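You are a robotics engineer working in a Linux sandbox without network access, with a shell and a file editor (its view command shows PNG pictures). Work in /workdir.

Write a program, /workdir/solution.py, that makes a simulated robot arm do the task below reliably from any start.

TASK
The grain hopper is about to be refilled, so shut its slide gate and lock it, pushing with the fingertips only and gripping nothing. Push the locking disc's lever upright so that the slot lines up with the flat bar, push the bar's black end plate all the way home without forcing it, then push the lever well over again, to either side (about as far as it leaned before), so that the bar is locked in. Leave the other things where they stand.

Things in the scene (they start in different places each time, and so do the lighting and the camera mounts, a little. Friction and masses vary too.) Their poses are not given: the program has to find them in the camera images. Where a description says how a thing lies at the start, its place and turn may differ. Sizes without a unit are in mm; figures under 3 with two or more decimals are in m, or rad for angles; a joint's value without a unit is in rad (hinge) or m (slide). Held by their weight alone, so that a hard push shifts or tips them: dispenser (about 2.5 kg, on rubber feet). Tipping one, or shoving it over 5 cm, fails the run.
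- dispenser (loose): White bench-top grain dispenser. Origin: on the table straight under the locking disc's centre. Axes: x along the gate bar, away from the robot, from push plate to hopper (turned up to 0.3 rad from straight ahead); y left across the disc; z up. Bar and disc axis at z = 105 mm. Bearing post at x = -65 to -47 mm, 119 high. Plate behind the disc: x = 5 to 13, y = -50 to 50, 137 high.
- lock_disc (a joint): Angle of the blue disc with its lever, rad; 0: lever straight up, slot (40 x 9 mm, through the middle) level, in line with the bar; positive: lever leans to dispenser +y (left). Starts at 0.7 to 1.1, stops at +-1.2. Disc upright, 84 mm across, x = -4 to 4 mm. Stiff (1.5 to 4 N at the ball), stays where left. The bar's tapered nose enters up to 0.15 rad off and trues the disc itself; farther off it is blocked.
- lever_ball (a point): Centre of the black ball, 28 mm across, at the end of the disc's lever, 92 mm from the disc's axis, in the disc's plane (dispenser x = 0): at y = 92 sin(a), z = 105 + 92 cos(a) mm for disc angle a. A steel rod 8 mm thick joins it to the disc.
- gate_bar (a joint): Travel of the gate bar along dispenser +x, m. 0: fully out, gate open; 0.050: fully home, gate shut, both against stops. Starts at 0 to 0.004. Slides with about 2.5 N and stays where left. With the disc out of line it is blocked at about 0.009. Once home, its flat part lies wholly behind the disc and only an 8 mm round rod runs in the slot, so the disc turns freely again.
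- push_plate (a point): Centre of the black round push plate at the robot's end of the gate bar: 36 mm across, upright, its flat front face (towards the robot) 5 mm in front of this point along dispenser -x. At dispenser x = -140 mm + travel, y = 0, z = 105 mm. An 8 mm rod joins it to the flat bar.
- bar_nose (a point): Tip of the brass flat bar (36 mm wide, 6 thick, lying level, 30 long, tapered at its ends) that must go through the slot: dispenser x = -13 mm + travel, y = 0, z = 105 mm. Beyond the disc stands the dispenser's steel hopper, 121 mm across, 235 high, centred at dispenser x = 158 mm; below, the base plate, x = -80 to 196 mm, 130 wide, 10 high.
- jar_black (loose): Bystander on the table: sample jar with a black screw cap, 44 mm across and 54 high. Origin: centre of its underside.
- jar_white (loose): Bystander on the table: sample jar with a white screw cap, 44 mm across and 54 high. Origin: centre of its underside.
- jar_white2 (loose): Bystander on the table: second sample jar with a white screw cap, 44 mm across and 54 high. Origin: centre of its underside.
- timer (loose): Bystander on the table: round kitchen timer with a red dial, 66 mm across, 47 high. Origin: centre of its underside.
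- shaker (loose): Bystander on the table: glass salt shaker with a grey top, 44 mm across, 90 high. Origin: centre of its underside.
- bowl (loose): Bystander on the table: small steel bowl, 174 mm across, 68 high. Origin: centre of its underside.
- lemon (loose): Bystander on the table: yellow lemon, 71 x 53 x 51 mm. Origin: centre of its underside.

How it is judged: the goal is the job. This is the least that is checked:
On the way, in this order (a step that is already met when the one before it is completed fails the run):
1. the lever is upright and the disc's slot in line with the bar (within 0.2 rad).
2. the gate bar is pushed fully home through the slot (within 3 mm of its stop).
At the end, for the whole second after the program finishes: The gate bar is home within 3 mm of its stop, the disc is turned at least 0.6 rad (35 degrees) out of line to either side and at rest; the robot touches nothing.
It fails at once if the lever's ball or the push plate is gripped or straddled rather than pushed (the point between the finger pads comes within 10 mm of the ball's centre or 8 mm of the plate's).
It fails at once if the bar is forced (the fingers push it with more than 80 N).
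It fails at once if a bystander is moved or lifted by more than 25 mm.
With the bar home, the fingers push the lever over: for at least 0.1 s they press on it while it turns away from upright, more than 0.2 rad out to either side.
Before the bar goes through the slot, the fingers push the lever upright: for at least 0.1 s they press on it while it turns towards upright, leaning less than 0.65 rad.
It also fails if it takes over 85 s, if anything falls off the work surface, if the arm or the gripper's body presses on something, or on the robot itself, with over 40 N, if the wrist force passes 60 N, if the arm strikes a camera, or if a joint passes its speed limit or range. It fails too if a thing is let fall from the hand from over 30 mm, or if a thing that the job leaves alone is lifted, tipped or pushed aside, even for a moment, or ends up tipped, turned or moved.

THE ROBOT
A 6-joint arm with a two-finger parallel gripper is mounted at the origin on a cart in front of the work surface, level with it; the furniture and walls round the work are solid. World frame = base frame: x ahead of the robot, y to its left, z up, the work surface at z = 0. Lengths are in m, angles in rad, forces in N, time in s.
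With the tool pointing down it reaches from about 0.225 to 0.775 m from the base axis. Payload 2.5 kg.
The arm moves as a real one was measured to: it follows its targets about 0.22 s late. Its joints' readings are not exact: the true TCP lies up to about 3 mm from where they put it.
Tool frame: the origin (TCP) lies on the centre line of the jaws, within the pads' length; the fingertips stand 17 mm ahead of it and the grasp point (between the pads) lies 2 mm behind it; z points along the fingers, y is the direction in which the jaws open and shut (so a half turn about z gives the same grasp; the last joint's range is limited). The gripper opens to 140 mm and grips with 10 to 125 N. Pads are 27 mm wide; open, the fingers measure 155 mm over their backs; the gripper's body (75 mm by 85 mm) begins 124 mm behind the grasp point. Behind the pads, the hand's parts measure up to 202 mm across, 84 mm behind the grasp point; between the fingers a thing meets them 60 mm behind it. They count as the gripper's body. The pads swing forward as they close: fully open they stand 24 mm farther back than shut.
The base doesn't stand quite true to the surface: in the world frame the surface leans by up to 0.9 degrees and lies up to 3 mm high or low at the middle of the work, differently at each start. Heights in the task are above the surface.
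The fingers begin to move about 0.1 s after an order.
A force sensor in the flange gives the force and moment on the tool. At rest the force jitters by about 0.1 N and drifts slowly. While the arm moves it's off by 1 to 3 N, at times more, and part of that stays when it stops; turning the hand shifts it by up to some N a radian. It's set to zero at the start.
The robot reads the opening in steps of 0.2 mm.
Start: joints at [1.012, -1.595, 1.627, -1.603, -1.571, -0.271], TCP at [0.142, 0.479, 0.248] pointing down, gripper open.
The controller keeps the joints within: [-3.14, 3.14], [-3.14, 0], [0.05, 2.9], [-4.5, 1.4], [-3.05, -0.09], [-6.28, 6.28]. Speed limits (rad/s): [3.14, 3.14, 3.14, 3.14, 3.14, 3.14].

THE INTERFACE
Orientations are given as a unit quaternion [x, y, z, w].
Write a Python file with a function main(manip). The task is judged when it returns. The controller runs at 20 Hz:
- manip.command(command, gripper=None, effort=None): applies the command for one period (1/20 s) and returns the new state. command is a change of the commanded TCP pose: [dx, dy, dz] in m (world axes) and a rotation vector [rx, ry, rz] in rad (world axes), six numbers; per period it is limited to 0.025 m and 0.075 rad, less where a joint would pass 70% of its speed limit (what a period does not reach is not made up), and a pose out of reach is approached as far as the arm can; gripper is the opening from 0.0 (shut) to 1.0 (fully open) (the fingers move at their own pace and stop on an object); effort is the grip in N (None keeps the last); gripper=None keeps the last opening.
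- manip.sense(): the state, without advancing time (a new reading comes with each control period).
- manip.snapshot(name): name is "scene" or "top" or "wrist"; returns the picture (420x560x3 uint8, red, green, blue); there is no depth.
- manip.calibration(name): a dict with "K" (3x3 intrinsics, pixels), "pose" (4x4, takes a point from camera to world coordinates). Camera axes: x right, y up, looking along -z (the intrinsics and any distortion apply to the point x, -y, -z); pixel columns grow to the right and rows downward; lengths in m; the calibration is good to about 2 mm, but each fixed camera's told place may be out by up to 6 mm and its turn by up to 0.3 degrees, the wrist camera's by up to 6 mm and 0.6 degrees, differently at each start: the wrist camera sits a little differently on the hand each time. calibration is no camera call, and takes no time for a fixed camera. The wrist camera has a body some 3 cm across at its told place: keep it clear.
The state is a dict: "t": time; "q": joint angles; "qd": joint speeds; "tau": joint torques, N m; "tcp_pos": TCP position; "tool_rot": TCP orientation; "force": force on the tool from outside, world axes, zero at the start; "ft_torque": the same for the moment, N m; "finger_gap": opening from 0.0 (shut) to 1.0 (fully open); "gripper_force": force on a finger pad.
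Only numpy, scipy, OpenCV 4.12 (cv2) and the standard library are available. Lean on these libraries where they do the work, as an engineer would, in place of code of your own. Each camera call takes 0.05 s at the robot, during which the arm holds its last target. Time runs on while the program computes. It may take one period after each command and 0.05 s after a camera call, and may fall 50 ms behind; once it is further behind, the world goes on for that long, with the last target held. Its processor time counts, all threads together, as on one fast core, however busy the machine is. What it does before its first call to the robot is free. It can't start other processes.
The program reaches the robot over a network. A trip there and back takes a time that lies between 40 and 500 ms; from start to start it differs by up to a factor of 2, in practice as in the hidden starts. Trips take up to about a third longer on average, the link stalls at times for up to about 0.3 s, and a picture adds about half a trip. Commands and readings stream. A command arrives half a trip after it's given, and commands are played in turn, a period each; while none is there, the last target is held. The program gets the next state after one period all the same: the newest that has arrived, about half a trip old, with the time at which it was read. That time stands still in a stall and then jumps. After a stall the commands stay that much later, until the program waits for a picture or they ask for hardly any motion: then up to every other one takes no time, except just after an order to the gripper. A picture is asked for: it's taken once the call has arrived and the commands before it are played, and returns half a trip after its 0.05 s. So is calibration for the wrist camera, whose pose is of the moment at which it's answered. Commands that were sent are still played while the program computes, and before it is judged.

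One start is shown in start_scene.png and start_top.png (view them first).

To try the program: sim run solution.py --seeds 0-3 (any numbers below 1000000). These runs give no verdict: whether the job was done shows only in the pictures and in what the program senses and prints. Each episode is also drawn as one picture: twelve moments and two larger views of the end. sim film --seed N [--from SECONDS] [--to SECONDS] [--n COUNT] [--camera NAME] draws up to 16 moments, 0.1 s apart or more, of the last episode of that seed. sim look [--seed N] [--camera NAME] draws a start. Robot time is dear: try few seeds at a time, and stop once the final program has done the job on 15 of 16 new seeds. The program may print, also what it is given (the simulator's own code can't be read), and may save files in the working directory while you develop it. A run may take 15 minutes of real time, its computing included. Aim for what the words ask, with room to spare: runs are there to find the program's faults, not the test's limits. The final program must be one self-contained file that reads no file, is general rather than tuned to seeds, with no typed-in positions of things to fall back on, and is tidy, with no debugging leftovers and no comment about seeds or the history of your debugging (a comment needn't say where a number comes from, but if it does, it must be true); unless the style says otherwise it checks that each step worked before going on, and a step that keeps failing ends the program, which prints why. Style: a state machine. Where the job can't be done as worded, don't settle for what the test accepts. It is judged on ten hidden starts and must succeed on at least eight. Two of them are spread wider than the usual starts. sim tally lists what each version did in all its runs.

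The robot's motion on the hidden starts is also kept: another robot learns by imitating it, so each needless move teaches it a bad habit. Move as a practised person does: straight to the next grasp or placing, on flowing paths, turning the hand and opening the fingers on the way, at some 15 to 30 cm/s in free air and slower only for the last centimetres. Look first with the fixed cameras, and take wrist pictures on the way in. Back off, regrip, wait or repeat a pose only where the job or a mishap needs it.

View /workdir/start_scene.png

View /workdir/start_top.png

```bash
cd /workdir; ls -la; sim --help; sim run --help; sim look --help; sim film --help; nproc; python3 -V
```

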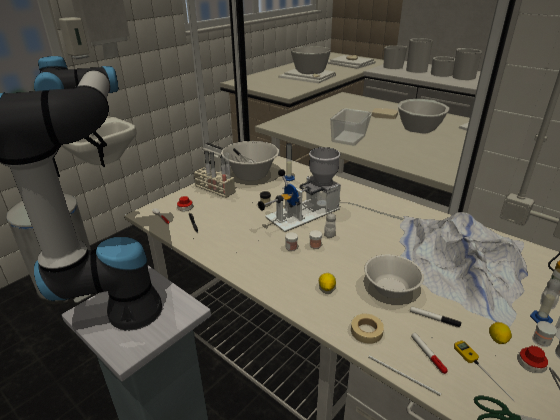

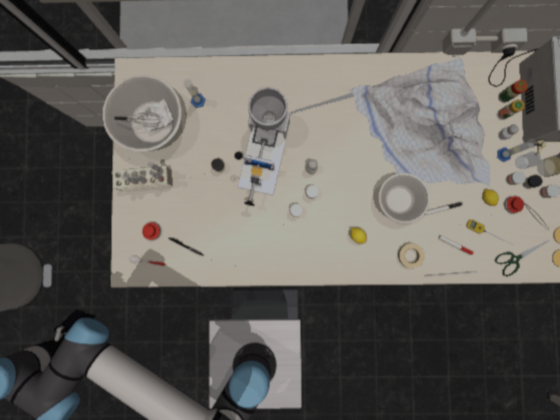

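```text
total 600
drwxr-xr-x  3 agent agent   4096 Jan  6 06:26 .
drwxr-xr-x 23 root  root    4096 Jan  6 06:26 ..
drwxr-xr-x  2 agent agent   4096 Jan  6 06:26 pics
-rw-r--r--  1 agent agent 333156 Jan  1  1970 start_scene.png
-rw-r--r--  1 agent agent 264841 Jan  1  1970 start_top.png
usage: sim [-h] {run,look,film,tally} ...

positional arguments:
  {run,look,film,tally}

options:
  -h, --help            show this help message and exit
usage: sim run [-h] [--seeds SEEDS] [--film] program

positional arguments:
  program

options:
  -h, --help     show this help message and exit
  --seeds SEEDS
  --film
usage: sim look [-h] [--seed SEED] [--camera CAMERA]

options:
  -h, --help       show this help message and exit
  --seed SEED
  --camera CAMERA
usage: sim film [-h] [--seed SEED] [--from START] [--to STOP] [--n N]
                [--camera CAMERA]

options:
  -h, --help       show this help message and exit
  --seed SEED
  --from START
  --to STOP
  --n N
  --camera CAMERA
4
Python 3.13.15
```

```bash
cd /workdir; sim look --seed 1; sim look --seed 1 --camera wrist; sim look --seed 2 --camera top; ls pics; sim tally; python3 -c "
import cv2
a=cv2.imread('start_top.png');b=cv2.imread('start_scene.png');print(a.shape)
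cv2.imwrite('z.png',np.hstack if 0 else cv2.hconcat([cv2.resize(a[80:230,190:340],None,fx=5,fy=5,interpolation=cv2.INTER_CUBIC),cv2.resize(b[120:270,220:370],None,fx=5,fy=5,interpolation=cv2.INTER_CUBIC)]))"
```

View /workdir/z.png

```text
picture: /workdir/pics/look_1.png
picture: /workdir/pics/look_2.png
picture: /workdir/pics/look_3.png
look_1.png
look_2.png
look_3.png
no runs yet
(420, 560, 3)
```

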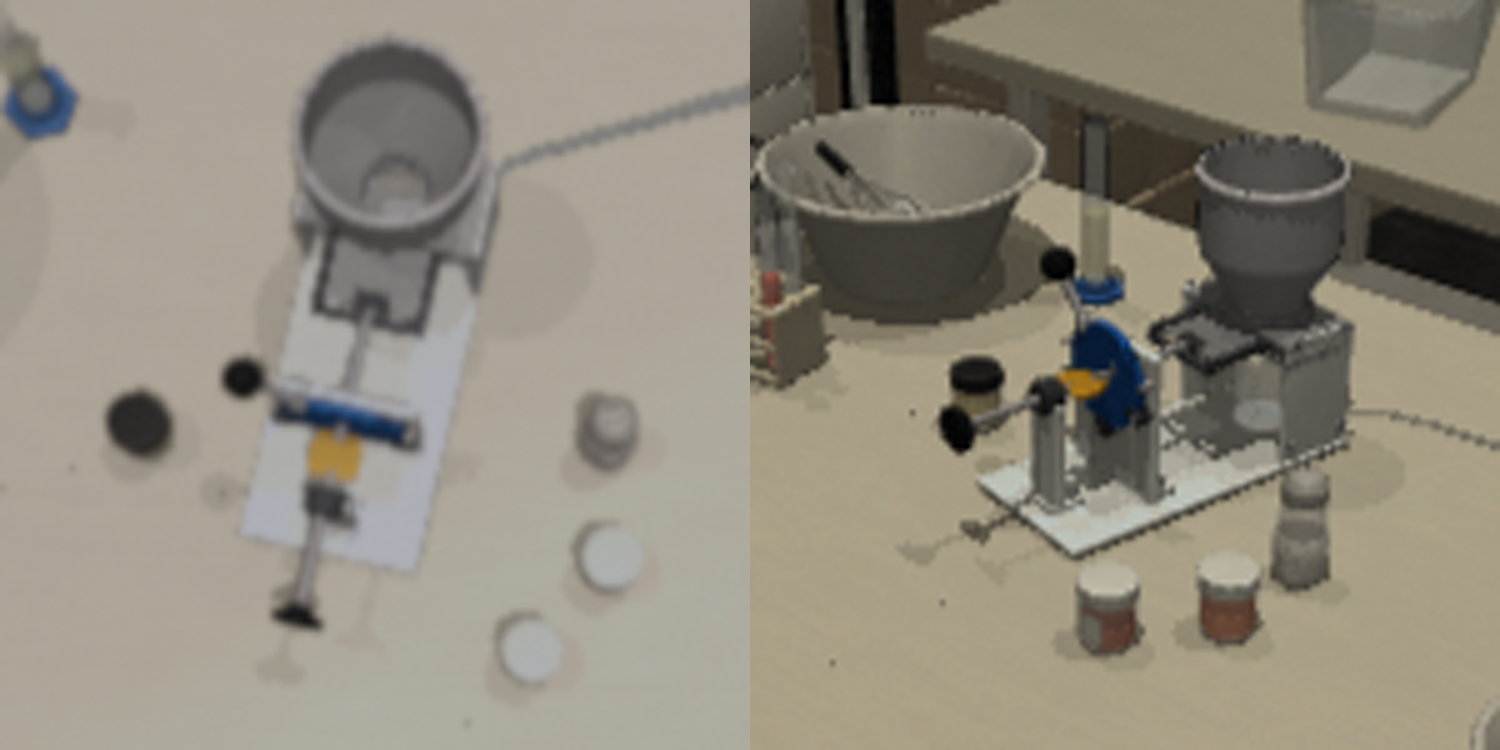

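View /workdir/pics/look_1.png

View /workdir/pics/look_2.png

View /workdir/pics/look_3.png

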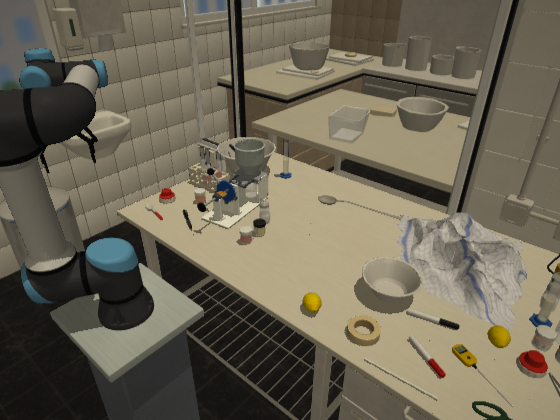

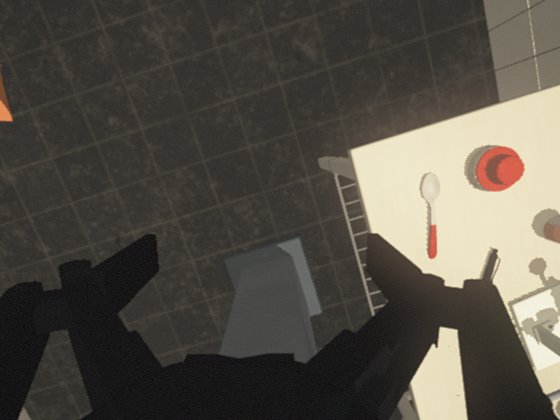

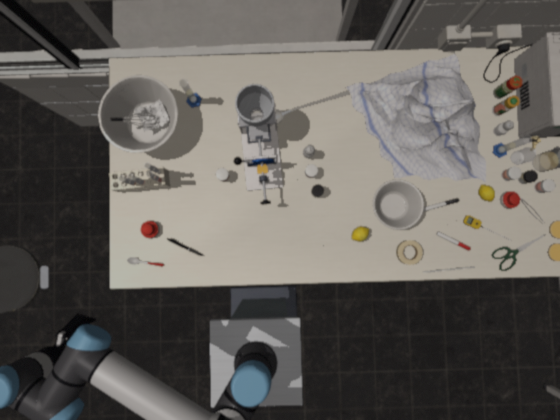

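```bash
cd /workdir; mkdir -p data; cat > probe.py <<'E'
import numpy as np, pickle, time, os
def main(m):
    d={}
    for n in ("top","scene","wrist"):
        d[n]=(m.snapshot(n),m.calibration(n))
    d['s']=m.sense()
    k=len(os.listdir('/workdir/data'))
    h=int(d['top'][0].sum())
    pickle.dump(d,open(f'/workdir/data/p{h}.pkl','wb'))
    np.set_printoptions(precision=4,suppress=True)
    print(h,d['s']['t'])
    if k==0:
        for n in ("top","scene","wrist"): print(n,d[n][1])
        print(d['s'])
E
sim run probe.py --seeds 0-11; ls data; sim tally
```

```text
seed 0: ran (1.97 s)
  peaks (forces smoothed over 0.04 s; joint_speed as a share of its limit): {'wrist_N': 0.02, 'joint_speed': 0.0}
  printed:
    66913260 0.6333
seed 1: ran (1.94 s)
  peaks (forces smoothed over 0.04 s; joint_speed as a share of its limit): {'wrist_N': 0.02, 'joint_speed': 0.0}
  printed:
    65881440 0.6
seed 2: ran (1.9 s)
  peaks (forces smoothed over 0.04 s; joint_speed as a share of its limit): {'wrist_N': 0.02, 'joint_speed': 0.0}
  printed:
    67318326 0.5583
    top {'K': array([[408.7588,   0.    , 277.5227],
           [  0.    , 408.7588, 213.7622],
           [  0.    ,   0.    ,   1.    ]]), 'pose': array([[-0.0294,  0.9977, -0.0616,  0.4334],
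           [-0.9995, -0.0303, -0.0132, -0.1098],
           [-0.0151,  0.0611,  0.998 ,  1.459 ],
           [ 0.    ,  0.    ,  0.    ,  1.    ]])}
    scene {'K': array([[420.6743,   0.    , 273.5692],
           [  0.    , 420.6743, 209.7346],
           [  0.    ,   0.    ,   1.    ]]), 'pose': array([[ 0.6655,  0.391 , -0.6357, -0.3945],
           [-0.7464,  0.3447, -0.5693, -0.9212],
           [-0.0035,  0.8534,  0.5212,  0.8626],
           [ 0.    ,  0.    ,  0.    ,  1.    ]])}
    wrist {'K': array([[310.2059,   0.    , 278.7305],
           [  0.    , 310.2059, 211.4313],
           [  0.    ,   0.    ,   1.    ]]), 'pose': array([[ 0.959 ,  0.2779,  0.055 ,  0.168 ],
           [-0.2833,  0.9402,  0.1889,  0.541 ],
           [ 0.0007, -0.1967,  0.9805,  0.4557],
           [ 0.    ,  0.    ,  0.    ,  1.    ]])}
    {'t': 0.5583, 'q': array([ 1.0117, -1.5945,  1.6272, -1.6035, -1.5708, -0.2713]), 'qd': array([ 0.0001,  0.0002,  0.0003, -0.0003,  0.0007,  0.    ]), 'tau': array([  0.0825, -23.0029, -23.6722,  -2.6049,  -0.0009,  -0.0007]), 'tcp_pos': array([0.1419, 0.4794, 0.2482]), 'tool_rot': array([0.8012, 0.5984, 0.    , 0.    ]), 'force': array([ 0.118 , -0.224 , -0.0317]), 'ft_torque': array([-0.0051,  0.0012,  0.0054]), 'gripper_force': 0.0, 'finger_gap': 0.9997499999999999}
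seed 3: ran (1.75 s)
  peaks (forces smoothed over 0.04 s; joint_speed as a share of its limit): {'wrist_N': 0.04, 'joint_speed': 0.0}
  printed:
    66867613 0.425
seed 4: ran (1.8 s, 0.05 s of it while the program computed)
  peaks (forces smoothed over 0.04 s; joint_speed as a share of its limit): {'wrist_N': 0.02, 'joint_speed': 0.0}
  printed:
    65900299 0.475
seed 5: ran (1.97 s)
  peaks (forces smoothed over 0.04 s; joint_speed as a share of its limit): {'wrist_N': 0.02, 'joint_speed': 0.0}
  printed:
    64771463 0.6167
seed 6: ran (1.91 s)
  peaks (forces smoothed over 0.04 s; joint_speed as a share of its limit): {'wrist_N': 0.02, 'joint_speed': 0.0}
  printed:
    61443586 0.5667
seed 7: ran (1.91 s)
  peaks (forces smoothed over 0.04 s; joint_speed as a share of its limit): {'wrist_N': 0.02, 'joint_speed': 0.0}
  printed:
    59524483 0.5667
seed 8: ran (1.94 s)
  peaks (forces smoothed over 0.04 s; joint_speed as a share of its limit): {'wrist_N': 0.02, 'joint_speed': 0.0}
  printed:
    66777948 0.6
seed 9: ran (1.82 s)
  peaks (forces smoothed over 0.04 s; joint_speed as a share of its limit): {'wrist_N': 0.03, 'joint_speed': 0.0}
  printed:
    66752204 0.4833
seed 10: ran (1.78 s)
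  peaks (forces smoothed over 0.04 s; joint_speed as a share of its limit): {'wrist_N': 0.03, 'joint_speed': 0.0}
  printed:
    70695622 0.4583
seed 11: ran (1.75 s)
  peaks (forces smoothed over 0.04 s; joint_speed as a share of its limit): {'wrist_N': 0.02, 'joint_speed': 0.0}
  printed:
    63914527 0.425
12 run
p59524483.pkl
p61443586.pkl
p63914527.pkl
p64771463.pkl
p65881440.pkl
p65900299.pkl
p66752204.pkl
p66777948.pkl
p66867613.pkl
p66913260.pkl
p67318326.pkl
p70695622.pkl
version 1, probe.py: 12 runs, on seeds 0-11; peak wrist force 0 N, highest fall 0 mm, largest shift of a thing to be left alone 0 mm
The program as it stands hasn't run.
```

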